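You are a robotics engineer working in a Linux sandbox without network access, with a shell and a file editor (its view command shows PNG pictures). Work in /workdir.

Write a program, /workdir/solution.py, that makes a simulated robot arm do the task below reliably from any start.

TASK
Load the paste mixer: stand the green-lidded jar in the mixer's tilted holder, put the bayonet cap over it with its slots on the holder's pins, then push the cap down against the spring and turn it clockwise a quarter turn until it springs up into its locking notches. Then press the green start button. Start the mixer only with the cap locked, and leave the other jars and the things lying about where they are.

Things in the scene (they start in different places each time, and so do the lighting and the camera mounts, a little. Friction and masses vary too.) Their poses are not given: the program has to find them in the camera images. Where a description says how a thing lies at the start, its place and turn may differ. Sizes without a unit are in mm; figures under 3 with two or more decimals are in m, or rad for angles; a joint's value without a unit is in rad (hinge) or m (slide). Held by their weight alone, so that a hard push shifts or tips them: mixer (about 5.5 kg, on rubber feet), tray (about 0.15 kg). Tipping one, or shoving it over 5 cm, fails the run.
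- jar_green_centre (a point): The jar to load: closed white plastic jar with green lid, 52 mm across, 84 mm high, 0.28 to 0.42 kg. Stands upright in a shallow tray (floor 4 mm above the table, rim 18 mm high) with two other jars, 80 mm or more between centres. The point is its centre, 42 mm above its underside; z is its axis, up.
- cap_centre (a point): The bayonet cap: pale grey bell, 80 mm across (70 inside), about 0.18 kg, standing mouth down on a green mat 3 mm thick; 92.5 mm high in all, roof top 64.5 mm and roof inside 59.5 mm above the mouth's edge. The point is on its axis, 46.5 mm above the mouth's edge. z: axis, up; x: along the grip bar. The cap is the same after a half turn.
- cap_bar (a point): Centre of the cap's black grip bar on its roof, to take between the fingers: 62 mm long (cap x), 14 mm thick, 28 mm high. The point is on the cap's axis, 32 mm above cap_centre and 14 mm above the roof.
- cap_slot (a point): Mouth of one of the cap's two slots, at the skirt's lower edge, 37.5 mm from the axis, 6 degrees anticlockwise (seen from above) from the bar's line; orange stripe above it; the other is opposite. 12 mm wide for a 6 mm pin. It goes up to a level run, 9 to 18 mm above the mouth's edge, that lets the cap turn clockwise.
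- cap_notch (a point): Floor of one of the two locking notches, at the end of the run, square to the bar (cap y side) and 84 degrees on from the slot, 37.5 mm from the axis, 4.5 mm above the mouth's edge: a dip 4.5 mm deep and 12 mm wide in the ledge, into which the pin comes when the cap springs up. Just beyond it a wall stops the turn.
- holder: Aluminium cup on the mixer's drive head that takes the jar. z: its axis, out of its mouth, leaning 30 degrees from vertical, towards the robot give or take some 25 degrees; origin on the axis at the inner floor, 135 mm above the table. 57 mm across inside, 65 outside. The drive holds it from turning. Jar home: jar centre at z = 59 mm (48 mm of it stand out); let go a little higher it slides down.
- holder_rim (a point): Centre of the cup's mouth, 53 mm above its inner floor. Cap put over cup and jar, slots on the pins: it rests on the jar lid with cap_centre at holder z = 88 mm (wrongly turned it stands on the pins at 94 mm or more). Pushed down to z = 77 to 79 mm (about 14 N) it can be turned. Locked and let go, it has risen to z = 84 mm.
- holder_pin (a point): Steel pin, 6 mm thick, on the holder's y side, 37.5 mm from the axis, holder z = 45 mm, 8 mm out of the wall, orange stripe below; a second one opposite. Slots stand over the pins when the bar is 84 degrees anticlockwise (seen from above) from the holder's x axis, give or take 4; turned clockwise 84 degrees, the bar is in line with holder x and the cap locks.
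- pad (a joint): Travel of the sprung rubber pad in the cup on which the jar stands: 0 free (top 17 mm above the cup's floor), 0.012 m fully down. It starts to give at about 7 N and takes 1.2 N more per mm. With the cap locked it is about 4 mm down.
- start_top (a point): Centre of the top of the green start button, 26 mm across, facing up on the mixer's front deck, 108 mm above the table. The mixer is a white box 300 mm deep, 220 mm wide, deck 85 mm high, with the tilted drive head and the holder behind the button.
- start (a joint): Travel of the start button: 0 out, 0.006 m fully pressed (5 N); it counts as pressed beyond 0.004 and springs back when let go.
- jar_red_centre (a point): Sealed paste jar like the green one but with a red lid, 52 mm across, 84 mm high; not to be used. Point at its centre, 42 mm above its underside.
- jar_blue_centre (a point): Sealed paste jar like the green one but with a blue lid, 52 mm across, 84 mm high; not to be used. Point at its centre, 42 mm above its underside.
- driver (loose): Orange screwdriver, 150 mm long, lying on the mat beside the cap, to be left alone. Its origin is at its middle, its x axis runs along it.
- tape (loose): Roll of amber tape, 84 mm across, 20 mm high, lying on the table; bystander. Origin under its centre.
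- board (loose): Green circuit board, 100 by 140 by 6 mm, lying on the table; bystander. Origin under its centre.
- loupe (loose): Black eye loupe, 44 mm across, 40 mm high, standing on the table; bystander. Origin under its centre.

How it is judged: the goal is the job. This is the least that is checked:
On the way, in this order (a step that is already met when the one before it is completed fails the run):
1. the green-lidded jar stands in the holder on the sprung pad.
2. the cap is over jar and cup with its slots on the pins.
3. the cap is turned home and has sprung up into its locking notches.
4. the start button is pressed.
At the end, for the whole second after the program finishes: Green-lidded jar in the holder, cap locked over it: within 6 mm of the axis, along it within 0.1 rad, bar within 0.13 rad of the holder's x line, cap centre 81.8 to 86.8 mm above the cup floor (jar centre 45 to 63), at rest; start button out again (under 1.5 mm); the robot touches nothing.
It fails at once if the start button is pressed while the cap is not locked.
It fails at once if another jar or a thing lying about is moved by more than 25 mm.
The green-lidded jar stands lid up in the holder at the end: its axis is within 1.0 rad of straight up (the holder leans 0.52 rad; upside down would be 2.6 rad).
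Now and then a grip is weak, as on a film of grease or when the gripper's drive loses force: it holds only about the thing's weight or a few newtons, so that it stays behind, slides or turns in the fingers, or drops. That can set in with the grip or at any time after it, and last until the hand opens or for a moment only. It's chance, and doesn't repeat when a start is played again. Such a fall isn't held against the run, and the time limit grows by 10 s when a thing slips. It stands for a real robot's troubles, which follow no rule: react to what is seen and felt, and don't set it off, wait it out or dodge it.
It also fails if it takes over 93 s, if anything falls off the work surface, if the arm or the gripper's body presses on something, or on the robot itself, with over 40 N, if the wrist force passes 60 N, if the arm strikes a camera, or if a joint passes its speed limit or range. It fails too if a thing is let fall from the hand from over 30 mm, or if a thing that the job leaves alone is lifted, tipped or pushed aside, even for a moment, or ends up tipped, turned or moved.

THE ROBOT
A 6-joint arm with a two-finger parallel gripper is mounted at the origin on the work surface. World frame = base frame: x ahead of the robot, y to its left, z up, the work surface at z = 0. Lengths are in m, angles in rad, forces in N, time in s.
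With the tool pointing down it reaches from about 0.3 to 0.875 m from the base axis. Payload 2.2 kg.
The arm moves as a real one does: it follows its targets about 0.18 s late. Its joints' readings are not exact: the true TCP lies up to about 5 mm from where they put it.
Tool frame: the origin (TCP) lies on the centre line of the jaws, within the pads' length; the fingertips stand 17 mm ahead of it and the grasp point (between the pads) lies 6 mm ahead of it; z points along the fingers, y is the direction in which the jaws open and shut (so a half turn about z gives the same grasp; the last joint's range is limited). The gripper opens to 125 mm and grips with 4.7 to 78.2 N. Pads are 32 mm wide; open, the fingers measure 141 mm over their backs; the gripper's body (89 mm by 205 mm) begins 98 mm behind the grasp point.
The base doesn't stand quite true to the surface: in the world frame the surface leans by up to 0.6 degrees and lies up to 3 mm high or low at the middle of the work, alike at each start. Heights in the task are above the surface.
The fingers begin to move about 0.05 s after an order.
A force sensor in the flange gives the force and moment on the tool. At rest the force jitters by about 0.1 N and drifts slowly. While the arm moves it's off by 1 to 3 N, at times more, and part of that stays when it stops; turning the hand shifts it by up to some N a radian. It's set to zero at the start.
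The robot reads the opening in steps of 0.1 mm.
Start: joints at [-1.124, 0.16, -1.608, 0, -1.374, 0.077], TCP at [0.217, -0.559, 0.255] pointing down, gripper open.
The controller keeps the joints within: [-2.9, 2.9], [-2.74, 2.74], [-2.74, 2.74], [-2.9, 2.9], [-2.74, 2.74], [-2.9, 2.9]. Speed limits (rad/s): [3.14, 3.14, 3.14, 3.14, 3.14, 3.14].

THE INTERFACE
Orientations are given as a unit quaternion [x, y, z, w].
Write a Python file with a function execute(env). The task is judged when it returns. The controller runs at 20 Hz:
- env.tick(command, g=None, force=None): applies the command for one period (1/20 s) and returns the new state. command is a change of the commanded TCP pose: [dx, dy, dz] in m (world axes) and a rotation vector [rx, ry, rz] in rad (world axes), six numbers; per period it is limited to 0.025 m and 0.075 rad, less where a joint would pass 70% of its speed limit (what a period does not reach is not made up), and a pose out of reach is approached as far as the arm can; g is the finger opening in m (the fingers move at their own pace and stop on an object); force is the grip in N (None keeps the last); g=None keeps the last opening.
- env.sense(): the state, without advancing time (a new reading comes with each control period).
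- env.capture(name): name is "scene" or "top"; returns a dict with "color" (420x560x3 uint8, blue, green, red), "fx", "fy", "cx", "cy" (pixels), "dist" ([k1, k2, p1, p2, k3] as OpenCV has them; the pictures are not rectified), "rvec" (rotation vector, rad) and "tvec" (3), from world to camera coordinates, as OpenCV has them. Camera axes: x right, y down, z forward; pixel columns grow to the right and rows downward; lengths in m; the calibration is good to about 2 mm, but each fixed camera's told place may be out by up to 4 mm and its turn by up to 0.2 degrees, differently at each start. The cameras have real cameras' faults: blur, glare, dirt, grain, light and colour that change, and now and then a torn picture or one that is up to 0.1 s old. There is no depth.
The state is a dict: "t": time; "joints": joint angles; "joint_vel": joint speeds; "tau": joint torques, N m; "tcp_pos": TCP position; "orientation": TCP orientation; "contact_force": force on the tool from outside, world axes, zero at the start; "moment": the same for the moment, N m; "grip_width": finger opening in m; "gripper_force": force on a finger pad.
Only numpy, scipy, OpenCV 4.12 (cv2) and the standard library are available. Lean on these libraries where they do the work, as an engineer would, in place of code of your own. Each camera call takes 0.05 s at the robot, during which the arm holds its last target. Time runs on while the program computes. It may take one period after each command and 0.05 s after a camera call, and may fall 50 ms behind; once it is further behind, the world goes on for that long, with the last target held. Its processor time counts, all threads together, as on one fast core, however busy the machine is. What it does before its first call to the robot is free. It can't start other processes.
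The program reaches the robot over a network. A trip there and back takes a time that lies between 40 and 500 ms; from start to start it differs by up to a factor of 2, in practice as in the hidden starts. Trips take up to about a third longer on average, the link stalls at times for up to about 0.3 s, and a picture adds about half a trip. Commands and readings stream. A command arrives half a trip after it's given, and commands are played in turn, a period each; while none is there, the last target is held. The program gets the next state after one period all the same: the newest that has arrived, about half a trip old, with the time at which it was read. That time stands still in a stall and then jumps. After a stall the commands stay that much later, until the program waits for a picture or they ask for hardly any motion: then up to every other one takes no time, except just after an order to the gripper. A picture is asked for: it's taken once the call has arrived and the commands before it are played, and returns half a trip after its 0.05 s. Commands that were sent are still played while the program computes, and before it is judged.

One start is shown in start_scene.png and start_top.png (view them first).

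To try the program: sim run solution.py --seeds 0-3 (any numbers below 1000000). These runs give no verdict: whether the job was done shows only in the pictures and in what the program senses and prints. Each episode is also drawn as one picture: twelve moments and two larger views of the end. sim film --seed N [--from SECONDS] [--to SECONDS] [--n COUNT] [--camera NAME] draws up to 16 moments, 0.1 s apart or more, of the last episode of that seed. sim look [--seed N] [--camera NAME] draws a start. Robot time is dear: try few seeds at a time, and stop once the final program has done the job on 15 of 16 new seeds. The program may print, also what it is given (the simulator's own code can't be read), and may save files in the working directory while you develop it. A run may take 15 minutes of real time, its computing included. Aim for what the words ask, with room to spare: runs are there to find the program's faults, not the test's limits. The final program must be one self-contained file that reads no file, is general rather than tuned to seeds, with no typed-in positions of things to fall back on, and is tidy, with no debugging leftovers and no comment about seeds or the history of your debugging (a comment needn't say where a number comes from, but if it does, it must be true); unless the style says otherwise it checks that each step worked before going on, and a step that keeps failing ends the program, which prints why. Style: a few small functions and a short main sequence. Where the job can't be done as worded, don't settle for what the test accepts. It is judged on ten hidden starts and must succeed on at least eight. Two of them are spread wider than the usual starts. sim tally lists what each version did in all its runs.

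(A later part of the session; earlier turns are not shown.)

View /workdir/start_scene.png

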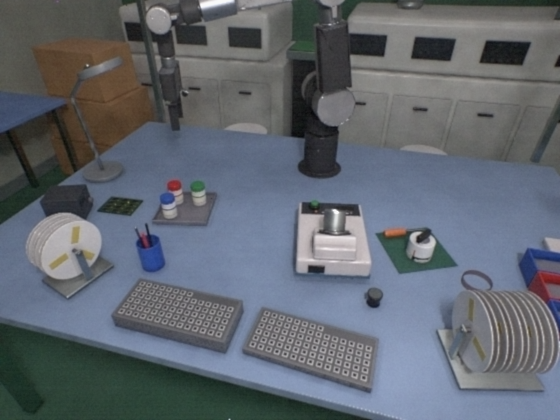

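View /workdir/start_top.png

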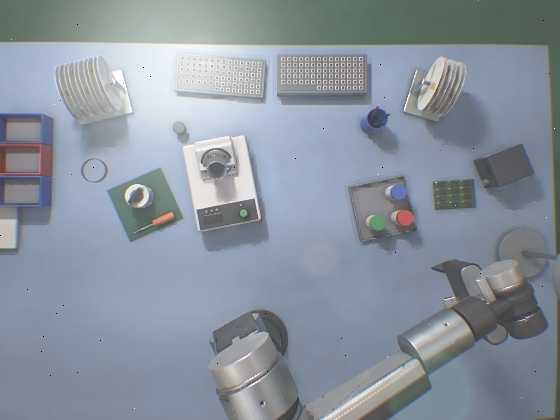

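```bash
cd /workdir; cat > e1.py <<'E'
import sys; sys.path.insert(0,'/workdir')
import pickle
E
cat per.py >> e1.py; cat >> e1.py <<'E'
def find_mixer(v):
    o=plan(v,.085)[...,1].copy(); best=(-1,)
    for a in np.pi+np.radians(np.arange(-35,36,5)):
        x,y=grid(.125,a)
        best=max(best,(*peak(match(o,~((abs(x)<.035)&(abs(y)<.1)),(x<.041)&(x>-.07)&(abs(y)<.107))),a))
    return fit(v,lambda p:place([box(-.0357,.0357,-.1,.1,.085,.0855),cylinder(.012,.1,.108,.007,.055)],p),best[1:],[.002,.002,.02],margin=1.6)[0]
LOG=[]
class Arm:
    def __init__(a,env):
        a.env=env; a.s=env.sense(); a.p=a.s['tcp_pos'].copy(); a.R=Rot.from_quat(a.s['orientation']); a.tag=''
    def step(a,p,R,g=None,f=None):
        a.s=a.env.tick(np.r_[p-a.p,(R*a.R.inv()).as_rotvec()],g,f); a.p,a.R=np.array(p),R
        LOG.append(dict(a.s,cp=a.p,cq=R.as_quat(),tag=a.tag))
    def wait(a,t,g=None,f=None):
        for _ in range(round(t*20)): a.step(a.p,a.R,g,f)
    def move(a,p,R,v=.25,w=.8,g=None):
        p0,R0=a.p,a.R; r=(R*R0.inv()).as_rotvec()
        n=int(max(np.linalg.norm(p-p0)/v*1.57*20,np.linalg.norm(r)/w*1.57*20,6))
        for i in range(1,n+1):
            u=.5-.5*np.cos(np.pi*i/n); a.step(p0+u*(p-p0),Rot.from_rotvec(u*r)*R0,g)
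def execute(env):
    try: run(env)
    finally: pickle.dump(LOG,open('log.pkl','wb'))
def run(env):
    v=View([env.capture('top') for _ in range(3)]); m=find_mixer(v); print(m)
    M=yaw_matrix(m[2]); H=M@Rot.from_euler('y',30,degrees=True).as_matrix(); O=M@[-.171,0,.135]+[m[0],m[1],0]
    a=Arm(env); T=Rot.from_matrix(H@np.diag([-1,1,-1]))
    LOG.append(dict(H=H,O=O))
    a.tag='up';a.move(a.p+[0,0,.08],a.R,g=0)
    a.tag='go';a.move(O+H@[0,0,.18],T); a.wait(1)
    a.tag='near';a.move(O+H@[0,0,.085],T); a.wait(1)
    e=O+H@[0,0,.085]-a.s['tcp_pos']; er=T*Rot.from_quat(a.s['orientation']).inv(); print(e,er.as_rotvec(),a.s['joints'])
    a.tag='fix';a.move(a.p+e,er*a.R); a.wait(1)
    cv2.imwrite('pics/c.png',env.capture('scene')['color'])
    a.tag='in';a.move(a.p+H@[0,0,-.03],a.R,v=.04); a.wait(1)
    c=a.p.copy()
    for nm,d in (('+x',[1,0,0]),('-x',[-1,0,0]),('+y',[0,1,0]),('-y',[0,-1,0]),('-z',[0,0,-1])):
        d=H@d; f0=a.s['contact_force']; a.tag=nm
        for i in range(80):
            a.step(a.p+d*.0005,a.R)
            if (f0-a.s['contact_force'])@d>7: break
        a.tag=nm+'hold';a.wait(.8); a.tag='back'; a.move(c,a.R,v=.05); a.wait(.6)
    a.tag='out';a.move(a.p+H@[0,0,.1],a.R)
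    a.tag='turn';a.move(a.p,Rot.from_rotvec(H[:,2]*1.47)*a.R,g=.125); a.wait(1.5)
    cv2.imwrite('pics/d.png',env.capture('scene')['color'])
E
sim run e1.py --seeds 3 --film; cat > l.py <<'E'
import pickle,numpy as np,sys
from scipy.spatial.transform import Rotation as Rot
np.set_printoptions(precision=1,suppress=True,linewidth=170,floatmode='fixed')
L=pickle.load(open('log.pkl','rb')); H,O=L[0]['H'],L[0]['O']
for i,s in enumerate(L[1:]):
    if i%3==0: print('%.2f %-7s'%(s['t'],s['tag']),(s['cp']-O)@H*1e3,(s['tcp_pos']-O)@H*1e3,(Rot.from_quat(s['orientation'])*Rot.from_quat(s['cq']).inv()).as_rotvec()@H*1e3,'F',s['contact_force']@H,'M',s['moment']@H*100,'%.1f'%(s['grip_width']*1e3))
E
python3 l.py
```

```text
seed 3: ran (37.91 s, 0.35 s of it while the program computed)
  peaks (forces smoothed over 0.04 s; joint_speed as a share of its limit): {'wrist_N': 14.13, 'joint_speed': 0.26}
  printed:
    [ 0.45507225 -0.00353147  3.17183003]
    [-0.00165432  0.00540566 -0.00934802] [0.00073359 0.01678497 0.0001068 ] [ 0.09059644 -0.31040364 -2.23103637 -0.05102492 -0.68210487  0.09086231]
seed 3 drawn, picture: /workdir/pics/film_21_3.png
1 run
0.80 up      [313.4 543.0 311.7] [314.5 543.0 310.0] [-0.2 -0.0 -0.1] F [ 0.6  0.2 -0.8] M [-0.9 -1.3 -0.8] 125.0
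0.95 up      [300.6 543.0 334.0] [314.3 543.0 310.1] [-0.3  0.0 -0.2] F [ 0.9  0.4 -1.5] M [2.6 0.2 1.2] 112.0
1.10 up      [282.7 543.0 365.0] [306.6 544.4 323.1] [2.5 0.5 1.7] F [ 1.4 -0.3 -2.9] M [-1.9 -1.4 -1.0] 72.6
1.26 up      [274.4 543.0 379.3] [287.4 548.0 353.8] [11.3  4.0  7.0] F [ 0.6  1.0 -0.5] M [-2.6 -2.3 -1.5] 29.0
1.40 go      [273.5 541.2 378.6] [274.1 549.0 376.2] [15.7  3.8  4.8] F [-0.2  0.4  0.3] M [-2.9 -1.7 -2.4] 2.2
1.56 go      [270.6 535.5 376.6] [270.4 547.8 383.7] [17.4 -1.6 -7.8] F [ 1.2  0.9 -0.7] M [-2.1 -5.0 -0.6] 0.5
1.70 go      [265.9 526.3 373.2] [267.6 544.8 385.3] [ 21.3  -7.6 -20.7] F [0.4 0.4 0.4] M [-1.3 -5.8 -1.0] 0.5
1.85 go      [259.5 513.4 368.5] [263.8 537.5 382.8] [ 23.5 -12.1 -34.7] F [ 0.9  1.6 -0.2] M [-0.9 -4.8 -1.1] 0.5
2.00 go      [251.3 497.3 362.5] [258.1 527.2 379.0] [ 27.2 -16.1 -47.2] F [0.8 0.4 0.3] M [-1.9 -7.5 -1.5] 0.5
2.15 go      [241.5 478.0 355.4] [250.8 513.4 374.1] [ 30.6 -20.0 -59.3] F [1.1 0.5 0.5] M [-2.9 -8.3 -2.7] 0.5
2.31 go      [230.3 455.8 347.3] [241.5 495.3 367.5] [ 33.0 -22.6 -68.4] F [ 0.3  0.8 -1.1] M [ -4.7 -12.5  -3.5] 0.5
2.45 go      [217.9 431.1 338.2] [231.7 476.3 360.7] [ 36.2 -26.7 -81.2] F [1.2 1.0 0.4] M [ -7.1 -13.8  -3.8] 0.5
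2.61 go      [204.3 404.2 328.4] [219.4 452.1 352.1] [ 37.8 -28.1 -87.6] F [ 1.4  0.4 -1.2] M [ -7.6 -17.0  -4.4] 0.5
2.75 go      [189.7 375.4 317.8] [207.2 428.1 343.5] [ 40.5 -31.4 -98.7] F [ 0.4  0.5 -0.4] M [-10.2 -21.9  -6.2] 0.5
2.90 go      [174.5 345.2 306.7] [193.3 400.7 333.7] [  41.9  -32.7 -105.2] F [ 2.5  0.1 -0.9] M [-12.2 -24.2  -7.0] 0.5
3.06 go      [158.7 314.0 295.3] [177.6 369.9 322.6] [  42.0  -31.9 -106.6] F [2.0 1.2 0.0] M [-13.7 -30.3  -8.5] 0.5
3.20 go      [142.6 282.2 283.6] [163.1 341.1 312.2] [  43.2  -33.5 -113.8] F [ 1.5  0.5 -0.2] M [-14.6 -35.3  -8.6] 0.5
3.36 go      [126.4 250.2 271.8] [146.4 308.1 300.2] [  41.8  -31.5 -111.3] F [ 1.8  1.6 -0.7] M [-14.4 -40.1  -8.8] 0.5
3.50 go      [110.4 218.5 260.2] [131.3 278.1 289.2] [  41.9  -31.9 -115.0] F [2.0 0.7 0.3] M [-14.7 -45.3  -9.8] 0.5
3.66 go      [ 94.8 187.6 248.9] [114.1 243.9 276.7] [  37.8  -27.8 -110.5] F [ 1.0  0.3 -0.3] M [-16.4 -50.0 -10.7] 0.5
3.81 go      [ 79.8 157.8 237.9] [ 98.5 212.6 265.3] [  35.9  -25.9 -107.5] F [ 0.4 -1.0 -0.6] M [-15.7 -55.4  -9.6] 0.5
3.95 go      [ 65.5 129.7 227.6] [ 84.1 183.8 254.8] [  34.3  -24.9 -106.6] F [ 1.1 -0.3  0.2] M [-15.2 -61.3  -9.3] 0.5
4.10 go      [ 52.3 103.4 218.0] [ 69.5 154.5 244.1] [  31.2  -22.1 -100.3] F [1.2 0.1 0.0] M [-14.7 -63.8  -9.2] 0.5
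4.25 go      [ 40.2  79.5 209.2] [ 55.9 126.9 233.9] [ 27.8 -18.9 -92.7] F [ 1.3  0.6 -0.3] M [-13.1 -69.1  -7.0] 0.5
4.39 go      [ 29.5  58.3 201.4] [ 43.8 102.7 225.1] [ 25.0 -16.3 -86.6] F [ 2.0  0.1 -0.1] M [-12.0 -72.0  -6.3] 0.5
4.56 go      [ 20.2  40.0 194.7] [ 30.6  77.0 216.4] [ 19.8  -8.4 -70.5] F [ 2.1 -0.7 -0.2] M [ -9.4 -76.1  -5.2] 0.5
4.71 go      [ 12.6  24.9 189.2] [ 20.6  56.7 209.0] [ 15.9  -4.4 -59.5] F [ 1.3 -0.6 -0.4] M [ -9.6 -78.1  -5.2] 0.5
4.85 go      [  6.7  13.3 184.9] [ 12.1  40.7 202.8] [ 13.3  -0.2 -49.5] F [ 2.7 -1.0 -1.0] M [ -8.3 -79.7  -4.5] 0.5
5.00 go      [  2.6   5.2 181.9] [  5.4  27.1 196.2] [ 10.3   2.7 -36.7] F [ 2.2  0.2 -0.5] M [ -6.4 -82.3  -3.2] 0.5
5.16 go      [  0.4   0.8 180.3] [  0.2  16.3 191.2] [  6.8   6.9 -22.1] F [ 1.8  0.3 -0.4] M [ -7.6 -83.8  -3.0] 0.5
5.31 go      [  0.0  -0.0 180.0] [ -2.8   9.7 188.3] [ 3.5 11.4 -9.0] F [ 1.7  0.2 -0.5] M [ -7.4 -83.5  -2.0] 0.5
5.44 go      [  0.0  -0.0 180.0] [ -4.2   6.8 187.1] [ 1.9 13.8 -2.5] F [1.7 0.1 0.1] M [ -5.2 -84.6  -2.8] 0.5
5.59 go      [  0.0  -0.0 180.0] [ -4.7   5.9 186.8] [ 1.5 14.9 -0.5] F [ 1.9  0.1 -0.1] M [ -5.3 -84.8  -2.1] 0.5
5.75 go      [  0.0  -0.0 180.0] [ -5.3   5.7 187.0] [ 1.4 15.8  0.1] F [ 1.6 -0.0  0.0] M [ -3.8 -84.2  -2.3] 0.5
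5.90 go      [  0.0  -0.0 180.0] [ -5.7   5.6 187.2] [ 1.2 16.3  0.2] F [ 2.0  0.0 -0.1] M [ -4.4 -85.7  -2.5] 0.5
6.05 go      [  0.0  -0.0 180.0] [ -5.8   5.5 187.2] [ 1.2 16.4  0.4] F [ 1.9  0.1 -0.1] M [ -4.5 -85.3  -2.7] 0.5
6.21 go      [  0.0  -0.0 180.0] [ -5.8   5.4 187.2] [ 1.1 16.4  0.5] F [ 1.9  0.2 -0.1] M [ -4.4 -84.6  -2.6] 0.5
6.36 near    [  0.0  -0.0 172.5] [ -5.8   5.4 187.3] [ 1.0 16.5  0.5] F [ 1.9  0.1 -0.3] M [ -3.2 -85.3  -3.4] 0.5
6.51 near    [ -0.0  -0.0 139.3] [ -7.5   5.2 185.7] [ 0.7 19.6  0.8] F [2.4 0.2 1.7] M [ -3.1 -89.0  -0.7] 0.5
6.65 near    [ -0.0  -0.0 101.4] [-10.5   4.2 169.4] [-0.2 24.4  2.2] F [ 1.4 -1.5  1.2] M [ -4.4 -81.2  -1.7] 0.5
6.79 near    [-0.0  0.0 85.0] [ -8.4   3.8 136.6] [-0.4 19.2  2.5] F [ 1.8 -0.6 -1.1] M [ -5.5 -84.2  -2.3] 0.5
6.95 near    [-0.0  0.0 85.0] [ -5.2   4.1 104.2] [ 0.0 12.5  2.2] F [ 2.4 -0.6 -1.9] M [ -4.8 -86.7  -2.0] 0.5
7.10 near    [-0.0  0.0 85.0] [-5.6  4.4 94.4] [ 0.4 14.3  1.9] F [ 1.9 -0.3 -0.5] M [ -4.4 -84.7  -3.3] 0.5
7.25 near    [-0.0  0.0 85.0] [-7.2  4.9 93.7] [ 0.6 18.5  1.3] F [ 1.9 -0.2 -0.2] M [ -4.7 -85.9  -3.7] 0.5
7.32 near    [-0.0  0.0 85.0] [-7.3  5.0 93.6] [ 0.7 19.0  1.1] F [ 2.2 -0.2  0.1] M [ -4.5 -83.3  -2.1] 0.5
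7.56 near    [-0.0  0.0 85.0] [-6.3  5.4 92.7] [ 1.0 17.5  0.5] F [ 2.0 -0.1 -0.1] M [ -4.5 -85.0  -2.4] 0.5
7.69 near    [-0.0  0.0 85.0] [-6.1  5.4 92.4] [ 1.1 16.9  0.5] F [ 2.1 -0.1  0.0] M [ -4.0 -85.1  -2.7] 0.5
7.85 fix     [ 0.4 -0.4 84.5] [-5.9  5.5 92.3] [ 1.2 17.8  0.6] F [ 1.9 -0.2  0.0] M [ -4.0 -85.2  -2.0] 0.5
7.99 fix     [ 4.5 -4.1 79.5] [-5.9  5.5 92.2] [ 2.0 29.1  0.7] F [ 1.9 -0.3  0.2] M [ -5.0 -85.5  -2.5] 0.5
8.16 fix     [ 6.0 -5.5 77.6] [-3.9  4.8 89.8] [ 2.9 27.9 -1.2] F [2.0 0.3 0.2] M [ -2.2 -83.2  -2.7] 0.5
8.30 fix     [ 6.0 -5.5 77.6] [-0.5  1.9 86.0] [ 1.8 19.0 -0.7] F [ 1.9 -0.3  0.6] M [ -5.8 -84.5  -2.6] 0.5
8.45 fix     [ 6.0 -5.5 77.6] [ 0.2  0.5 84.9] [ 1.3 16.8  0.2] F [1.8 0.2 0.0] M [ -3.6 -81.8  -2.9] 0.5
8.60 fix     [ 6.0 -5.5 77.6] [ 0.3  0.1 84.8] [ 1.1 16.7  0.3] F [1.8 0.0 0.0] M [ -4.5 -82.2  -1.5] 0.5
8.75 fix     [ 6.0 -5.5 77.6] [ 0.3  0.0 84.8] [ 1.1 16.6  0.4] F [ 1.9  0.1 -0.1] M [ -4.6 -82.7  -1.9] 0.5
8.91 fix     [ 6.0 -5.5 77.6] [ 0.3 -0.0 84.8] [ 1.1 16.6  0.4] F [ 2.1  0.0 -0.1] M [ -3.5 -82.9  -2.5] 0.5
9.05 fix     [ 6.0 -5.5 77.6] [ 0.3 -0.0 84.8] [ 1.0 16.5  0.5] F [ 2.1 -0.2 -0.1] M [ -4.1 -82.2  -3.0] 0.5
9.38 in      [ 6.0 -5.5 77.1] [ 0.4 -0.0 84.7] [ 1.0 16.4  0.5] F [ 1.9 -0.1 -0.1] M [ -4.4 -83.5  -3.1] 0.5
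9.52 in      [ 6.0 -5.5 74.3] [ 0.5 -0.1 84.5] [ 1.0 16.1  0.5] F [1.8 0.0 0.2] M [ -3.9 -81.3  -1.7] 0.5
9.68 in      [ 6.0 -5.5 69.6] [ 0.9 -0.1 82.8] [ 1.1 14.8  0.5] F [1.9 0.3 0.5] M [ -4.7 -82.4  -2.7] 0.5
9.82 in      [ 6.0 -5.5 63.7] [ 0.4 -0.3 79.5] [ 0.9 15.8  1.0] F [ 1.6 -0.2  0.3] M [ -4.5 -82.1  -2.0] 0.5
9.97 in      [ 6.0 -5.5 57.6] [ 0.3 -0.6 74.1] [ 0.6 15.9  1.3] F [ 2.1 -0.0  0.1] M [ -5.1 -81.5  -1.1] 0.5
10.12 in      [ 6.0 -5.5 52.4] [ 0.3 -0.9 68.8] [ 0.4 16.0  1.8] F [ 2.3 -0.4  0.3] M [ -4.6 -82.7  -2.2] 0.5
10.27 in      [ 6.0 -5.5 48.9] [ 0.3 -0.6 63.2] [ 0.6 16.0  1.3] F [1.7 0.5 0.2] M [ -3.3 -83.2  -3.5] 0.5
10.42 in      [ 6.0 -5.5 47.6] [ 0.3 -0.3 58.6] [ 0.9 16.0  0.9] F [ 2.7 -0.0  0.1] M [ -4.6 -82.6  -2.1] 0.5
10.57 in      [ 6.0 -5.5 47.6] [ 0.3 -0.1 55.8] [ 1.0 16.1  0.6] F [ 2.2 -0.5  0.1] M [ -4.4 -82.5  -1.7] 0.5
10.72 in      [ 6.0 -5.5 47.6] [ 0.1 -0.1 55.2] [ 1.0 16.5  0.5] F [ 2.0 -0.0 -0.1] M [ -5.2 -83.4  -1.8] 0.5
10.87 in      [ 6.0 -5.5 47.6] [-0.0 -0.0 55.1] [ 1.1 16.8  0.5] F [ 2.2 -0.1  0.0] M [ -4.7 -82.5  -1.6] 0.5
11.03 in      [ 6.0 -5.5 47.6] [-0.0 -0.0 55.0] [ 1.0 16.8  0.5] F [ 2.0 -0.2  0.2] M [ -3.8 -82.8  -3.0] 0.5
11.18 in      [ 6.0 -5.5 47.6] [ 0.0 -0.0 55.0] [ 1.1 16.7  0.5] F [ 2.1 -0.2  0.3] M [ -3.7 -83.1  -3.0] 0.5
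11.32 in      [ 6.0 -5.5 47.6] [ 0.1 -0.0 54.9] [ 1.0 16.6  0.4] F [ 2.3 -0.1  0.3] M [ -5.0 -82.5  -3.0] 0.5
11.47 +x      [ 6.5 -5.5 47.6] [ 0.1 -0.0 54.9] [ 1.1 16.5  0.5] F [ 2.1 -0.4  0.2] M [ -4.0 -83.0  -2.3] 0.5
11.61 +x      [ 8.0 -5.5 47.6] [ 0.1 -0.0 54.9] [ 1.1 16.6  0.5] F [ 2.0 -0.3  0.2] M [ -3.8 -83.2  -2.5] 0.5
11.77 +x      [ 9.5 -5.5 47.6] [-0.2 -0.0 55.0] [ 1.0 17.7  0.2] F [ 2.0 -0.0  0.1] M [ -4.8 -80.4  -2.8] 0.5
11.93 +x      [11.0 -5.5 47.6] [ 1.9  0.2 55.0] [ 1.2 16.9  0.1] F [ 1.6 -0.5 -0.2] M [ -4.3 -83.9  -1.6] 0.5
12.07 +x      [12.5 -5.5 47.6] [ 3.8  0.3 55.0] [ 1.3 16.7 -0.0] F [ 1.7  0.1 -0.3] M [ -3.4 -82.6  -2.2] 0.5
12.22 +x      [14.0 -5.5 47.6] [ 5.4  0.4 55.0] [ 1.5 16.7 -0.2] F [ 1.7 -0.3  0.2] M [ -4.2 -83.3  -3.2] 0.5
12.37 +x      [15.5 -5.5 47.6] [ 6.9  0.6 55.0] [ 1.6 16.7 -0.5] F [ 1.6 -0.1 -0.0] M [ -3.6 -82.7  -2.0] 0.5
12.52 +x      [17.0 -5.5 47.6] [ 8.5  0.6 54.9] [ 1.6 16.6 -0.4] F [ 1.6  0.0 -0.2] M [ -3.5 -83.1  -2.3] 0.5
12.68 +x      [18.5 -5.5 47.6] [10.1  0.3 54.9] [ 1.3 16.6  0.0] F [ 1.5 -0.3 -0.3] M [ -4.7 -82.7  -2.3] 0.5
12.82 +x      [20.0 -5.5 47.6] [11.5  0.1 54.9] [ 1.1 16.6  0.3] F [ 1.7 -0.2  0.1] M [ -4.1 -82.6  -2.5] 0.5
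12.97 +x      [21.5 -5.5 47.6] [13.0 -0.0 54.9] [ 1.0 16.6  0.5] F [ 1.5 -0.2 -0.5] M [ -4.5 -83.7  -1.6] 0.5
13.12 +x      [23.0 -5.5 47.6] [13.3 -0.1 55.1] [ 1.0 19.1  0.6] F [-0.0  0.2 -1.8] M [  2.8 -32.9  -1.6] 0.5
13.28 +x      [24.5 -5.5 47.6] [13.4 -0.1 55.3] [ 0.9 21.7  0.7] F [-2.4  0.8 -4.4] M [11.5 33.6 -4.3] 0.5
13.42 +x      [26.0 -5.5 47.6] [13.6 -0.1 55.5] [ 0.8 24.4  0.9] F [-4.4  0.6 -6.1] M [18.8 82.5 -2.6] 0.5
13.57 +xhold  [26.5 -5.5 47.6] [13.6 -0.1 55.7] [ 0.7 27.4  1.1] F [-5.9  0.6 -8.0] M [ 26.6 123.4  -3.5] 0.5
13.71 +xhold  [26.5 -5.5 47.6] [13.6 -0.2 56.0] [ 0.6 30.0  1.3] F [-7.4  1.0 -9.5] M [ 31.1 158.4  -4.9] 0.5
13.87 +xhold  [26.5 -5.5 47.6] [13.7 -0.2 56.1] [ 0.6 30.8  1.2] F [-7.8  0.9 -9.5] M [ 32.0 169.4  -4.0] 0.5
14.03 +xhold  [26.5 -5.5 47.6] [13.7 -0.1 56.1] [ 0.6 31.0  1.3] F [-7.9  1.1 -9.6] M [ 32.9 170.6  -5.4] 0.5
14.17 +xhold  [26.5 -5.5 47.6] [13.7 -0.1 56.1] [ 0.6 31.0  1.3] F [-7.9  0.9 -9.6] M [ 31.4 169.9  -4.0] 0.5
14.32 back    [26.1 -5.5 47.6] [13.7 -0.1 56.1] [ 0.6 31.0  1.2] F [-8.0  1.0 -9.5] M [ 32.7 170.6  -5.4] 0.5
14.46 back    [21.3 -5.5 47.6] [13.7 -0.1 56.1] [ 0.6 31.0  1.3] F [-7.9  0.9 -9.7] M [ 31.4 169.9  -5.9] 0.5
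14.62 back    [13.6 -5.5 47.6] [13.6 -0.1 56.0] [ 0.7 30.0  1.3] F [-6.3  0.9 -5.8] M [ 30.6 124.9  -3.9] 0.5
14.77 back    [ 7.3 -5.5 47.6] [13.3 -0.2 55.4] [ 1.5 19.8  2.4] F [0.9 0.2 1.3] M [  8.7 -53.6  -2.6] 0.5
14.93 back    [ 6.0 -5.5 47.6] [ 8.8 -0.9 54.2] [ 0.6 13.6  2.2] F [ 2.7  0.0 -0.1] M [ -6.4 -82.8  -2.5] 0.5
14.93 back    [ 6.0 -5.5 47.6] [ 8.3 -1.0 54.3] [ 0.5 13.9  2.2] F [ 2.6 -0.0  0.3] M [ -5.9 -83.4  -3.1] 0.5
15.21 back    [ 6.0 -5.5 47.6] [ 1.2 -0.3 54.6] [ 0.9 15.6  1.0] F [ 2.4 -0.2  0.0] M [ -4.0 -83.1  -2.0] 0.5
15.38 back    [ 6.0 -5.5 47.6] [ 0.6 -0.1 54.8] [ 1.0 16.1  0.6] F [ 2.0 -0.3 -0.2] M [ -4.2 -83.5  -2.4] 0.5
15.52 -x      [ 5.5 -5.5 47.6] [ 0.3 -0.1 54.9] [ 1.1 16.4  0.5] F [ 2.1 -0.1 -0.3] M [ -3.4 -83.7  -1.7] 0.5
15.67 -x      [ 4.0 -5.5 47.6] [ 0.2 -0.0 54.9] [ 1.1 16.3  0.5] F [ 2.0 -0.2 -0.3] M [ -5.3 -84.7  -2.6] 0.5
15.82 -x      [ 2.5 -5.5 47.6] [-1.0 -0.0 54.9] [ 1.1 16.4  0.5] F [ 2.0  0.2 -0.3] M [ -3.1 -84.1  -2.9] 0.5
15.97 -x      [ 1.0 -5.5 47.6] [-2.4 -0.0 54.9] [ 1.1 16.5  0.5] F [ 1.9  0.2 -0.4] M [ -3.3 -83.7  -1.9] 0.5
16.12 -x      [-0.5 -5.5 47.6] [-3.8 -0.0 54.9] [ 1.1 16.5  0.5] F [ 2.7 -0.2 -0.2] M [ -2.8 -83.5  -1.9] 0.5
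16.26 -x      [-2.0 -5.5 47.6] [-5.2 -0.0 54.9] [ 1.1 16.4  0.5] F [ 2.1 -0.2  0.4] M [ -4.3 -83.5  -1.9] 0.5
16.43 -x      [-3.5 -5.5 47.6] [-6.9 -0.0 54.9] [ 1.1 16.5  0.5] F [2.8 0.1 0.1] M [ -3.7 -82.2  -2.8] 0.5
16.57 -x      [-5.0 -5.5 47.6] [-8.3 -0.0 54.9] [ 1.1 16.4  0.5] F [ 2.2 -0.3 -0.1] M [ -4.3 -84.0  -2.1] 0.5
16.72 -x      [-6.5 -5.5 47.6] [-9.8 -0.0 54.9] [ 1.1 16.4  0.5] F [ 2.2  0.0 -0.0] M [ -6.4 -87.6  -2.2] 0.5
16.88 -x      [-8.0 -5.5 47.6] [-10.0   0.0  54.7] [ 1.2 13.5  0.5] F [ 5.1 -0.4  1.7] M [ -10.4 -139.2    0.4] 0.5
17.02 -x      [-9.5 -5.5 47.6] [-10.1   0.1  54.5] [ 1.3 10.7  0.5] F [ 7.4 -0.5  4.5] M [ -16.0 -205.2    3.6] 0.5
17.18 -x      [-11.0  -5.5  47.6] [-10.2   0.1  54.2] [1.5 7.7 0.5] F [ 9.1 -0.9  6.1] M [ -17.3 -245.9    4.4] 0.5
17.32 -xhold  [-11.5  -5.5  47.6] [-10.3   0.2  54.0] [1.6 4.8 0.5] F [10.5 -0.5  7.9] M [ -19.0 -286.6    4.8] 0.5
17.48 -xhold  [-11.5  -5.5  47.6] [-10.4   0.3  53.9] [1.8 2.6 0.5] F [11.8 -0.7  9.5] M [ -20.7 -314.0    5.9] 0.5
17.62 -xhold  [-11.5  -5.5  47.6] [-10.4   0.3  53.9] [1.8 2.0 0.5] F [12.3 -0.6  9.8] M [ -21.8 -321.5    7.4] 0.5
17.76 -xhold  [-11.5  -5.5  47.6] [-10.4   0.3  53.9] [1.8 1.9 0.5] F [12.1 -1.0  9.8] M [ -22.4 -324.5    5.8] 0.5
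17.93 -xhold  [-11.5  -5.5  47.6] [-10.4   0.3  53.9] [1.8 1.9 0.5] F [12.0 -1.0  9.9] M [ -21.6 -323.3    5.8] 0.5
18.07 back    [-11.1  -5.5  47.6] [-10.4   0.3  53.8] [1.8 1.8 0.5] F [12.1 -0.9 10.1] M [ -21.1 -323.0    6.4] 0.5
18.23 back    [-5.5 -5.5 47.6] [-10.4   0.3  53.8] [1.8 1.9 0.5] F [12.0 -0.9 10.0] M [ -21.4 -324.4    6.0] 0.5
18.38 back    [ 2.4 -5.5 47.6] [-10.3   0.3  54.1] [1.5 5.0 0.4] F [ 7.9 -0.8  3.2] M [ -14.0 -230.8    3.2] 0.5
18.52 back    [ 6.0 -5.5 47.6] [-9.8  0.3 54.9] [ 0.8 16.8 -1.3] F [ 1.1  0.2 -0.2] M [ -3.7 -79.8  -2.1] 0.5
18.67 back    [ 6.0 -5.5 47.6] [-3.7  0.9 55.3] [ 1.5 17.5 -1.5] F [ 2.5 -0.7  0.2] M [ -4.7 -89.1  -2.4] 0.5
18.82 back    [ 6.0 -5.5 47.6] [-1.1  0.5 55.2] [ 1.3 17.3 -0.6] F [ 1.6 -0.2 -0.3] M [ -4.8 -82.6  -2.3] 0.5
18.98 back    [ 6.0 -5.5 47.6] [-0.5  0.2 55.0] [ 1.1 17.1  0.0] F [ 1.5 -0.3  0.0] M [ -4.1 -81.7  -1.5] 0.5
19.12 back    [ 6.0 -5.5 47.6] [-0.1  0.0 54.9] [ 1.1 16.7  0.3] F [ 1.5 -0.3 -0.0] M [ -5.3 -81.8  -1.0] 0.5
19.27 +y      [ 6.0 -4.0 47.6] [-0.0 -0.1 54.9] [ 1.0 16.6  0.5] F [ 1.5 -0.3 -0.1] M [ -4.0 -82.4  -1.1] 0.5
19.42 +y      [ 6.0 -2.5 47.6] [ 0.0 -0.0 54.9] [ 1.0 16.6  2.5] F [1.4 0.1 0.0] M [ -5.7 -82.1  -1.5] 0.5
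19.57 +y      [ 6.0 -1.0 47.6] [ 0.3  1.1 54.8] [ 0.6 16.4  2.5] F [ 1.5 -0.5 -0.2] M [ -4.7 -83.0  -2.1] 0.5
19.73 +y      [ 6.0  0.5 47.6] [ 0.6  3.1 54.7] [ 0.9 16.2  1.5] F [ 1.4 -0.5  0.0] M [ -3.6 -81.8  -1.2] 0.5
19.86 +y      [ 6.0  2.0 47.6] [ 0.9  4.7 54.7] [ 1.1 16.1  0.9] F [ 1.3 -0.6 -0.3] M [ -4.2 -82.8  -1.2] 0.5
20.02 +y      [ 6.0  3.5 47.6] [ 0.5  6.4 54.9] [ 1.1 16.8  0.6] F [ 1.8 -1.0  0.1] M [ -4.8 -82.4  -1.5] 0.5
20.17 +y      [ 6.0  5.0 47.6] [-0.2  7.9 55.1] [ 1.1 17.6  0.5] F [ 2.0 -0.6 -0.2] M [ -4.5 -83.2  -0.9] 0.5
20.32 +y      [ 6.0  6.5 47.6] [-0.1  9.5 54.9] [ 1.0 17.4  0.4] F [ 2.2 -0.7  0.0] M [ -5.0 -83.5  -1.4] 0.5
20.47 +y      [ 6.0  8.0 47.6] [-0.1 10.9 54.9] [ 1.0 17.2  0.5] F [ 2.1 -0.6 -0.3] M [ -4.8 -84.9  -1.7] 0.5
20.62 +y      [ 6.0  9.5 47.6] [ 0.1 12.5 54.9] [ 1.0 16.7  0.5] F [ 2.0 -0.6 -0.5] M [ -4.7 -83.5  -2.7] 0.5
20.77 +y      [ 6.0 11.0 47.6] [ 0.1 14.0 54.9] [ 1.1 16.6  0.5] F [ 2.2 -0.4 -0.0] M [ -5.5 -83.2  -1.3] 0.5
20.93 +y      [ 6.0 12.5 47.6] [ 0.1 15.5 54.9] [ 1.1 16.6  0.5] F [ 1.2 -0.6 -0.4] M [ -4.1 -82.7  -0.5] 0.5
21.06 +y      [ 6.0 14.0 47.6] [ 0.0 16.0 54.9] [-0.2 16.8  0.3] F [ 2.0 -4.2 -0.0] M [-91.2 -83.8   4.0] 0.5
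21.22 +yhold  [ 6.0 15.0 47.6] [ 0.0 16.3 54.8] [-2.1 16.9  0.5] F [ 2.0 -9.1  1.0] M [-217.7  -86.7   11.7] 0.5
21.37 +yhold  [ 6.0 15.0 47.6] [-0.0 16.5 54.8] [-3.9 17.0  0.3] F [  2.2 -12.5   1.9] M [-303.7  -90.2   16.4] 0.5
21.52 +yhold  [ 6.0 15.0 47.6] [ 0.0 16.6 54.8] [-4.6 16.9  0.5] F [  2.2 -13.1   1.9] M [-324.7  -92.3   17.5] 0.5
21.68 +yhold  [ 6.0 15.0 47.6] [ 0.0 16.6 54.8] [-4.7 16.9  0.6] F [  2.3 -13.3   2.1] M [-325.0  -91.4   17.0] 0.5
21.81 +yhold  [ 6.0 15.0 47.6] [ 0.0 16.6 54.8] [-4.7 16.9  0.6] F [  2.2 -13.3   2.3] M [-325.6  -91.5   17.3] 0.5
21.97 +yhold  [ 6.0 15.0 47.6] [ 0.0 16.6 54.8] [-4.7 16.9  0.6] F [  2.1 -13.3   2.1] M [-325.1  -91.3   18.6] 0.5
22.12 back    [ 6.0 12.0 47.6] [ 0.0 16.6 54.8] [-4.7 16.9  0.6] F [  2.2 -13.1   2.1] M [-324.8  -92.0   17.0] 0.5
22.27 back    [ 6.0  4.8 47.6] [-0.0 16.5 54.8] [-4.3 16.8 -2.4] F [  2.4 -11.7   1.9] M [-287.8  -93.9   14.6] 0.5
22.42 back    [ 6.0 -2.5 47.6] [-0.1 15.7 54.9] [ 1.0 15.4 -3.1] F [ 3.3 -0.4  0.3] M [ -10.6 -115.7   -1.1] 0.5
22.56 back    [ 6.0 -5.5 47.6] [-0.6  9.8 55.1] [ 2.2 16.0 -1.8] F [ 1.6  0.0 -0.1] M [ -4.7 -80.5  -1.3] 0.5
22.73 back    [ 6.0 -5.5 47.6] [ 0.2  2.6 54.9] [ 1.2 15.6  0.2] F [ 1.4 -0.2 -0.1] M [ -8.1 -81.8  -2.5] 0.5
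22.87 back    [ 6.0 -5.5 47.6] [ 0.1  0.6 54.9] [ 1.0 16.1  0.5] F [ 2.0 -0.2 -0.4] M [ -4.6 -83.3  -1.4] 0.5
23.02 back    [ 6.0 -5.5 47.6] [ 0.2  0.2 54.9] [ 1.2 16.3  0.3] F [ 1.5  0.2 -0.5] M [ -4.4 -81.9  -2.1] 0.5
23.17 back    [ 6.0 -5.5 47.6] [ 0.1  0.1 54.9] [ 1.2 16.4  0.2] F [ 1.6 -0.0 -0.4] M [ -2.8 -83.0  -2.6] 0.5
23.31 -y      [ 6.0 -7.0 47.6] [ 0.1  0.1 54.9] [ 1.2 16.5  0.3] F [ 1.5  0.0 -0.4] M [ -4.0 -81.8  -2.2] 0.5
23.48 -y      [ 6.0 -8.5 47.6] [ 0.1 -0.7 54.9] [ 1.2 16.5  0.2] F [ 1.6 -0.0 -0.4] M [ -4.5 -81.3  -2.4] 0.5
23.62 -y      [  6.0 -10.0  47.6] [ 0.1 -2.0 54.9] [ 1.1 16.5  0.5] F [ 1.6  0.1 -0.4] M [ -4.0 -83.4  -2.7] 0.5
23.77 -y      [  6.0 -11.5  47.6] [ 0.1 -3.5 54.9] [ 1.0 16.6  0.5] F [ 1.9  0.2 -0.1] M [ -3.7 -83.8  -2.6] 0.5
23.92 -y      [  6.0 -13.0  47.6] [ 0.1 -5.0 54.9] [ 1.0 16.5  0.5] F [ 1.7 -0.2  0.1] M [ -3.6 -82.9  -2.2] 0.5
24.07 -y      [  6.0 -14.5  47.6] [ 0.1 -6.6 54.9] [ 1.0 16.5  0.5] F [ 1.7 -0.0 -0.4] M [ -3.7 -81.8  -1.6] 0.5
24.22 -y      [  6.0 -16.0  47.6] [ 0.1 -8.0 54.9] [ 1.0 16.6  0.5] F [ 2.0  0.1 -0.1] M [ -3.7 -83.1  -2.3] 0.5
24.37 -y      [  6.0 -17.5  47.6] [ 0.1 -9.5 54.9] [ 1.0 16.5  0.4] F [ 1.8  0.0 -0.0] M [ -4.5 -82.9  -3.8] 0.5
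24.52 -y      [  6.0 -19.0  47.6] [  0.2 -11.0  54.9] [ 1.0 16.5  0.5] F [ 1.6  0.2 -0.0] M [ -3.1 -83.4  -3.2] 0.5
24.66 -y      [  6.0 -20.5  47.6] [  0.1 -12.4  54.9] [ 1.1 16.5  0.5] F [1.8 0.1 0.0] M [ -4.4 -83.0  -2.5] 0.5
24.82 -y      [  6.0 -22.0  47.6] [  0.1 -14.0  54.9] [ 1.0 16.6  0.5] F [ 1.9  0.0 -0.3] M [ -3.8 -83.2  -2.9] 0.5
24.97 -y      [  6.0 -23.5  47.6] [  0.1 -14.5  54.9] [ 2.6 16.4  0.5] F [ 1.5  4.1 -1.0] M [ 99.7 -72.3  -9.3] 0.5
25.12 -yhold  [  6.0 -24.5  47.6] [  0.1 -14.8  55.0] [ 4.6 16.2  0.4] F [ 1.0  8.8 -1.8] M [227.3 -57.8 -15.7] 0.5
25.26 -yhold  [  6.0 -24.5  47.6] [  0.1 -15.0  55.0] [ 6.2 16.1  0.5] F [ 0.5 12.3 -2.3] M [306.8 -49.0 -21.5] 0.5
25.42 -yhold  [  6.0 -24.5  47.6] [  0.1 -15.0  55.0] [ 6.9 16.0  0.4] F [ 0.4 13.1 -2.4] M [329.6 -47.5 -22.4] 0.5
25.57 -yhold  [  6.0 -24.5  47.6] [  0.1 -15.0  55.0] [ 7.1 16.0  0.1] F [ 0.4 13.0 -2.4] M [331.4 -47.3 -23.3] 0.5
25.72 -yhold  [  6.0 -24.5  47.6] [  0.1 -15.0  55.0] [ 7.1 16.1  0.0] F [ 0.2 13.3 -2.4] M [331.4 -47.7 -23.4] 0.5
25.86 -yhold  [  6.0 -24.5  47.6] [  0.1 -15.0  55.0] [ 7.1 16.0  0.1] F [ 0.3 13.2 -2.4] M [331.0 -46.7 -23.1] 0.5
26.01 back    [  6.0 -21.2  47.6] [  0.1 -15.0  55.0] [ 7.1 16.0  0.1] F [ 0.5 13.2 -2.5] M [331.4 -47.1 -22.2] 0.5
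26.17 back    [  6.0 -13.6  47.6] [  0.0 -15.0  55.0] [ 6.7 16.3  3.0] F [ 0.0 11.5 -2.1] M [297.8 -46.7 -20.8] 0.5
26.32 back    [ 6.0 -7.0 47.6] [  1.1 -14.2  54.5] [ 0.4 15.5  3.6] F [ 0.9 -1.1 -0.6] M [-16.0 -79.6  -2.8] 0.5
26.47 back    [ 6.0 -5.5 47.6] [ 1.7 -7.4 54.3] [ 0.2 14.9  2.5] F [ 1.7 -0.9 -0.5] M [ -4.0 -84.2  -1.6] 0.5
26.62 back    [ 6.0 -5.5 47.6] [ 0.0 -2.0 55.1] [ 0.9 17.4  0.8] F [ 1.4 -0.3 -0.2] M [ -1.0 -82.3  -2.5] 0.5
26.77 back    [ 6.0 -5.5 47.6] [-0.3 -0.5 55.2] [ 0.9 17.9  0.6] F [ 1.9 -0.4 -0.4] M [ -4.1 -83.2  -1.7] 0.5
26.93 back    [ 6.0 -5.5 47.6] [-0.2 -0.3 55.0] [ 0.8 17.5  0.7] F [ 1.9 -0.6 -0.3] M [ -4.7 -83.5  -2.2] 0.5
27.07 -z      [ 6.0 -5.5 47.1] [-0.2 -0.2 54.9] [ 0.9 17.4  0.7] F [ 1.9 -0.4 -0.1] M [ -5.6 -81.6  -1.1] 0.5
27.22 -z      [ 6.0 -5.5 45.6] [-0.2 -0.1 54.8] [ 0.9 17.2  0.6] F [ 1.8 -0.3 -0.2] M [ -3.8 -82.8  -2.5] 0.5
27.38 -z      [ 6.0 -5.5 44.1] [ 0.7 -0.0 53.8] [ 1.2 14.9  0.5] F [ 1.8 -0.4  0.2] M [ -5.3 -82.6  -1.8] 0.5
27.52 -z      [ 6.0 -5.5 42.6] [ 0.6 -0.0 52.3] [ 1.0 15.3  0.5] F [ 2.4 -0.3 -0.4] M [ -4.4 -82.6  -1.8] 0.5
27.68 -z      [ 6.0 -5.5 41.1] [ 0.4 -0.1 50.8] [ 0.9 15.9  0.5] F [ 2.0 -0.0  0.2] M [ -4.1 -82.7  -2.3] 0.5
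27.82 -z      [ 6.0 -5.5 39.6] [ 0.3 -0.2 49.3] [ 0.8 16.1  0.3] F [2.0 0.0 0.1] M [ -5.5 -82.8  -2.1] 0.5
27.97 -z      [ 6.0 -5.5 38.1] [ 0.3 -0.2 47.9] [ 0.7 16.3  0.0] F [1.5 0.2 0.2] M [ -3.6 -82.7  -2.3] 0.5
28.12 -z      [ 6.0 -5.5 36.6] [ 0.2 -0.2 46.4] [ 0.8 16.4  0.1] F [2.0 0.1 0.3] M [ -4.0 -82.6  -1.5] 0.5
28.27 -z      [ 6.0 -5.5 35.1] [ 0.1 -0.1 44.9] [ 0.9 16.5  0.3] F [2.0 0.0 0.4] M [ -4.2 -82.5  -2.7] 0.5
28.43 -z      [ 6.0 -5.5 33.6] [ 0.2 -0.0 43.3] [ 1.0 16.4  0.4] F [ 1.3 -0.3  0.3] M [ -3.8 -83.2  -1.2] 0.5
28.57 -z      [ 6.0 -5.5 32.1] [ 0.1 -0.0 41.9] [ 1.0 16.4  0.4] F [ 1.8 -0.4 -0.0] M [ -4.4 -81.9  -2.2] 0.5
28.72 -z      [ 6.0 -5.5 30.6] [ 0.1 -0.1 40.4] [ 1.0 16.5  0.4] F [ 2.0 -0.5  0.1] M [ -5.4 -82.8  -1.8] 0.5
28.86 -z      [ 6.0 -5.5 29.1] [ 0.1 -0.0 39.0] [ 1.0 16.5  0.4] F [ 1.9 -0.2  0.1] M [ -3.7 -82.8  -0.9] 0.5
29.02 -z      [ 6.0 -5.5 27.6] [ 0.1 -0.1 37.4] [ 1.0 16.5  0.5] F [ 1.6 -0.4  0.1] M [ -4.7 -81.6  -2.7] 0.5
29.17 -z      [ 6.0 -5.5 26.1] [ 0.1 -0.0 36.0] [ 1.1 16.5  0.5] F [ 1.8 -0.5  0.2] M [ -4.0 -81.8  -2.6] 0.5
29.32 -z      [ 6.0 -5.5 24.6] [ 0.2 -0.0 34.4] [ 1.1 16.4  0.5] F [ 1.9 -0.5  1.4] M [ -5.1 -82.3  -1.8] 0.5
29.48 -zhold  [ 6.0 -5.5 24.1] [ 0.1 -0.0 33.3] [ 1.2 15.9  0.5] F [ 3.7 -0.8  8.5] M [ -16.8 -129.0   -1.9] 0.5
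29.62 -zhold  [ 6.0 -5.5 24.1] [ 0.0 -0.0 32.3] [ 1.2 15.8  0.6] F [ 3.6 -1.2  9.6] M [ -21.6 -133.5   -1.2] 0.5
29.77 -zhold  [ 6.0 -5.5 24.1] [ 0.0 -0.0 32.0] [ 1.2 15.8  0.6] F [ 3.5 -1.0 10.0] M [ -19.7 -137.2   -0.9] 0.5
29.93 -zhold  [ 6.0 -5.5 24.1] [ 0.1 -0.0 32.0] [ 1.2 15.7  0.6] F [ 3.5 -0.8 10.1] M [ -20.5 -138.4   -2.1] 0.5
30.07 -zhold  [ 6.0 -5.5 24.1] [ 0.1 -0.0 31.9] [ 1.2 15.6  0.5] F [ 3.8 -0.8 10.3] M [ -20.2 -138.9   -2.5] 0.5
30.22 back    [ 6.0 -5.5 24.4] [ 0.1 -0.0 32.0] [ 1.2 15.7  0.6] F [ 3.7 -1.0 10.2] M [ -21.0 -138.8   -2.2] 0.5
30.36 back    [ 6.0 -5.5 28.6] [ 0.1 -0.0 32.0] [ 1.2 15.7  0.6] F [ 3.7 -0.9 10.1] M [ -19.5 -139.4   -1.9] 0.5
30.52 back    [ 6.0 -5.5 35.9] [ 0.0 -0.0 33.0] [ 1.2 15.8  0.4] F [ 4.9 -1.2  7.9] M [ -28.7 -155.5   -0.7] 0.5
30.68 back    [ 6.0 -5.5 43.2] [-2.4  0.3 38.3] [ 1.5 20.4 -0.0] F [ 1.4 -0.2 -0.1] M [ -3.2 -80.6  -3.1] 0.5
30.82 back    [ 6.0 -5.5 47.4] [-1.2  0.7 45.2] [ 2.0 18.4  0.1] F [ 1.4 -0.8 -0.2] M [ -6.7 -85.1  -2.3] 0.5
30.98 back    [ 6.0 -5.5 47.6] [-1.0  1.0 51.8] [ 2.0 18.5 -0.7] F [ 1.5 -0.3  0.3] M [ -3.4 -84.2  -2.2] 0.5
31.12 back    [ 6.0 -5.5 47.6] [-0.5  0.6 54.3] [ 1.6 17.7 -0.4] F [ 1.7 -0.2 -0.4] M [ -3.8 -82.1  -2.7] 0.5
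31.27 back    [ 6.0 -5.5 47.6] [ 0.2  0.2 54.6] [ 1.3 16.4  0.1] F [ 1.6 -0.2 -0.7] M [ -3.9 -82.5  -3.3] 0.5
31.42 back    [ 6.0 -5.5 47.6] [ 0.3  0.1 54.7] [ 1.2 16.2  0.4] F [ 1.7 -0.1 -0.5] M [ -5.3 -82.6  -2.3] 0.5
31.57 out     [ 6.0 -5.5 54.3] [ 0.2 -0.0 54.8] [ 1.1 16.3  0.4] F [ 1.5 -0.2 -0.5] M [ -5.4 -82.3  -2.1] 0.5
31.73 out     [ 6.0 -5.5 84.7] [ 1.2  0.1 56.6] [ 1.2 14.3  0.3] F [ 0.9 -0.0 -1.9] M [ -4.9 -80.8  -1.1] 0.5
31.87 out     [  6.0  -5.5 122.6] [ 2.1  0.2 72.2] [ 1.4 12.2  0.2] F [ 2.5 -0.2 -3.3] M [ -3.9 -84.7  -1.4] 0.5
32.02 out     [  6.0  -5.5 145.9] [ -0.4  -0.1 107.0] [ 1.1 16.7  0.4] F [ 2.3 -0.1 -0.4] M [ -4.3 -83.0  -1.0] 0.5
32.17 turn    [  6.0  -5.5 147.6] [ -1.1  -0.2 138.3] [ 0.8 20.4 -3.7] F [ 2.1 -0.4  1.6] M [ -4.2 -83.7  -1.9] 0.5
32.32 turn    [  6.0  -5.5 147.6] [ -0.5  -0.2 151.4] [  0.5  20.0 -25.3] F [ 1.4 -0.1  0.2] M [ -4.1 -80.5  -2.9] 21.7
32.48 turn    [  6.0  -5.5 147.6] [  1.5  -0.0 153.2] [  0.4  14.7 -54.7] F [ 1.8  0.2 -0.2] M [ -3.9 -83.7  -2.5] 64.4
32.62 turn    [  6.0  -5.5 147.6] [  1.1   0.0 153.8] [ -0.2  14.6 -84.9] F [ 1.8  0.3 -0.4] M [ -4.5 -83.3  -3.0] 105.8
32.77 turn    [  6.0  -5.5 147.6] [  0.7  -0.0 154.3] [  -1.3   15.3 -116.6] F [ 1.6 -0.4 -0.2] M [ -4.1 -83.6  -2.0] 124.0
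32.92 turn    [  6.0  -5.5 147.6] [  0.7   0.0 154.3] [  -2.6   15.0 -143.2] F [1.9 0.1 0.1] M [ -4.6 -83.1  -2.1] 125.0
33.08 turn    [  6.0  -5.5 147.6] [  0.7   0.0 154.3] [  -4.1   14.7 -164.0] F [ 2.0 -0.3 -0.4] M [ -4.8 -84.4  -2.0] 125.0
33.23 turn    [  6.0  -5.5 147.6] [  0.7   0.0 154.3] [  -5.7   14.2 -183.5] F [ 2.2 -0.4 -0.6] M [ -4.6 -84.1  -2.2] 125.0
33.38 turn    [  6.0  -5.5 147.6] [  0.7  -0.0 154.3] [  -7.5   13.5 -196.9] F [ 2.4  0.7 -0.2] M [ -3.5 -83.3  -2.8] 125.0
33.52 turn    [  6.0  -5.5 147.6] [  0.8   0.0 154.3] [  -9.1   12.4 -204.7] F [1.2 0.8 0.3] M [ -3.0 -83.8  -1.8] 125.0
33.67 turn    [  6.0  -5.5 147.6] [  0.8  -0.0 154.3] [ -10.7   11.2 -213.6] F [ 2.0 -0.0 -1.5] M [ -5.1 -83.6  -1.1] 125.0
33.81 turn    [  6.0  -5.5 147.6] [  0.7   0.0 154.3] [ -12.1   10.0 -216.7] F [ 2.5 -0.1 -0.2] M [ -4.6 -84.0  -1.0] 125.0
33.97 turn    [  6.0  -5.5 147.6] [  0.7   0.0 154.3] [ -13.4    8.4 -200.8] F [ 2.1  0.3 -0.4] M [ -4.1 -84.0  -1.9] 125.0
34.12 turn    [  6.0  -5.5 147.6] [  0.8  -0.0 154.3] [ -14.4    6.8 -179.9] F [ 2.0  1.5 -0.2] M [ -3.7 -82.8  -2.4] 125.0
34.27 turn    [  6.0  -5.5 147.6] [  0.8   0.0 154.3] [ -15.2    5.4 -160.6] F [ 2.6  0.7 -0.8] M [ -3.3 -85.2  -0.5] 125.0
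34.42 turn    [  6.0  -5.5 147.6] [  0.8   0.0 154.3] [ -15.7    4.1 -136.9] F [ 3.0  1.1 -0.2] M [ -3.7 -83.6  -1.6] 125.0
34.58 turn    [  6.0  -5.5 147.6] [  0.7   0.0 154.3] [ -16.1    3.1 -109.4] F [ 2.4  1.3 -0.8] M [ -3.4 -85.1  -0.3] 125.0
34.73 turn    [  6.0  -5.5 147.6] [  0.7   0.0 154.3] [-16.3   2.2 -78.9] F [ 2.3  1.5 -0.8] M [ -4.1 -83.9  -1.4] 125.0
34.88 turn    [  6.0  -5.5 147.6] [  0.7   0.0 154.3] [-16.5   1.6 -46.3] F [ 2.5  1.2 -0.4] M [ -3.4 -85.7   0.2] 125.0
35.01 turn    [  6.0  -5.5 147.6] [  0.5  -0.2 154.5] [-16.7   1.9 -19.0] F [ 2.6  1.1 -0.7] M [ -2.5 -85.8  -1.5] 125.0
35.17 turn    [  6.0  -5.5 147.6] [  0.4  -0.3 154.7] [-16.9   2.2  -4.1] F [ 2.5  1.3 -0.4] M [ -2.8 -83.3  -1.4] 125.0
35.32 turn    [  6.0  -5.5 147.6] [  0.4  -0.3 154.8] [-16.9   2.3  -0.9] F [ 2.6  1.3 -0.4] M [ -2.6 -86.0  -1.4] 125.0
35.46 turn    [  6.0  -5.5 147.6] [  0.4  -0.1 154.8] [-16.5   2.3   0.2] F [ 2.6  1.2 -0.2] M [ -3.9 -84.7  -1.1] 125.0
35.62 turn    [  6.0  -5.5 147.6] [  0.3  -0.1 154.8] [-16.5   2.4   0.4] F [ 2.8  1.3 -0.4] M [ -3.1 -86.9  -2.1] 125.0
35.76 turn    [  6.0  -5.5 147.6] [  0.0  -0.1 155.0] [-16.4   2.8   0.5] F [ 2.3  1.4 -0.1] M [ -3.3 -84.2  -1.7] 125.0
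35.92 turn    [  6.0  -5.5 147.6] [  0.0  -0.1 155.0] [-16.4   2.8   0.5] F [ 2.2  1.3 -0.1] M [ -3.1 -84.9  -1.8] 125.0
36.08 turn    [  6.0  -5.5 147.6] [  0.0  -0.1 155.0] [-16.4   2.8   0.4] F [ 2.3  1.3 -0.2] M [ -3.7 -85.5  -1.6] 125.0
36.22 turn    [  6.0  -5.5 147.6] [  0.0  -0.1 155.0] [-16.4   2.7   0.5] F [ 2.5  1.4 -0.3] M [ -3.2 -85.0  -0.4] 125.0
36.38 turn    [  6.0  -5.5 147.6] [  0.0  -0.1 155.0] [-16.4   2.8   0.5] F [ 2.5  1.4 -0.1] M [ -3.3 -84.6  -1.5] 125.0
```

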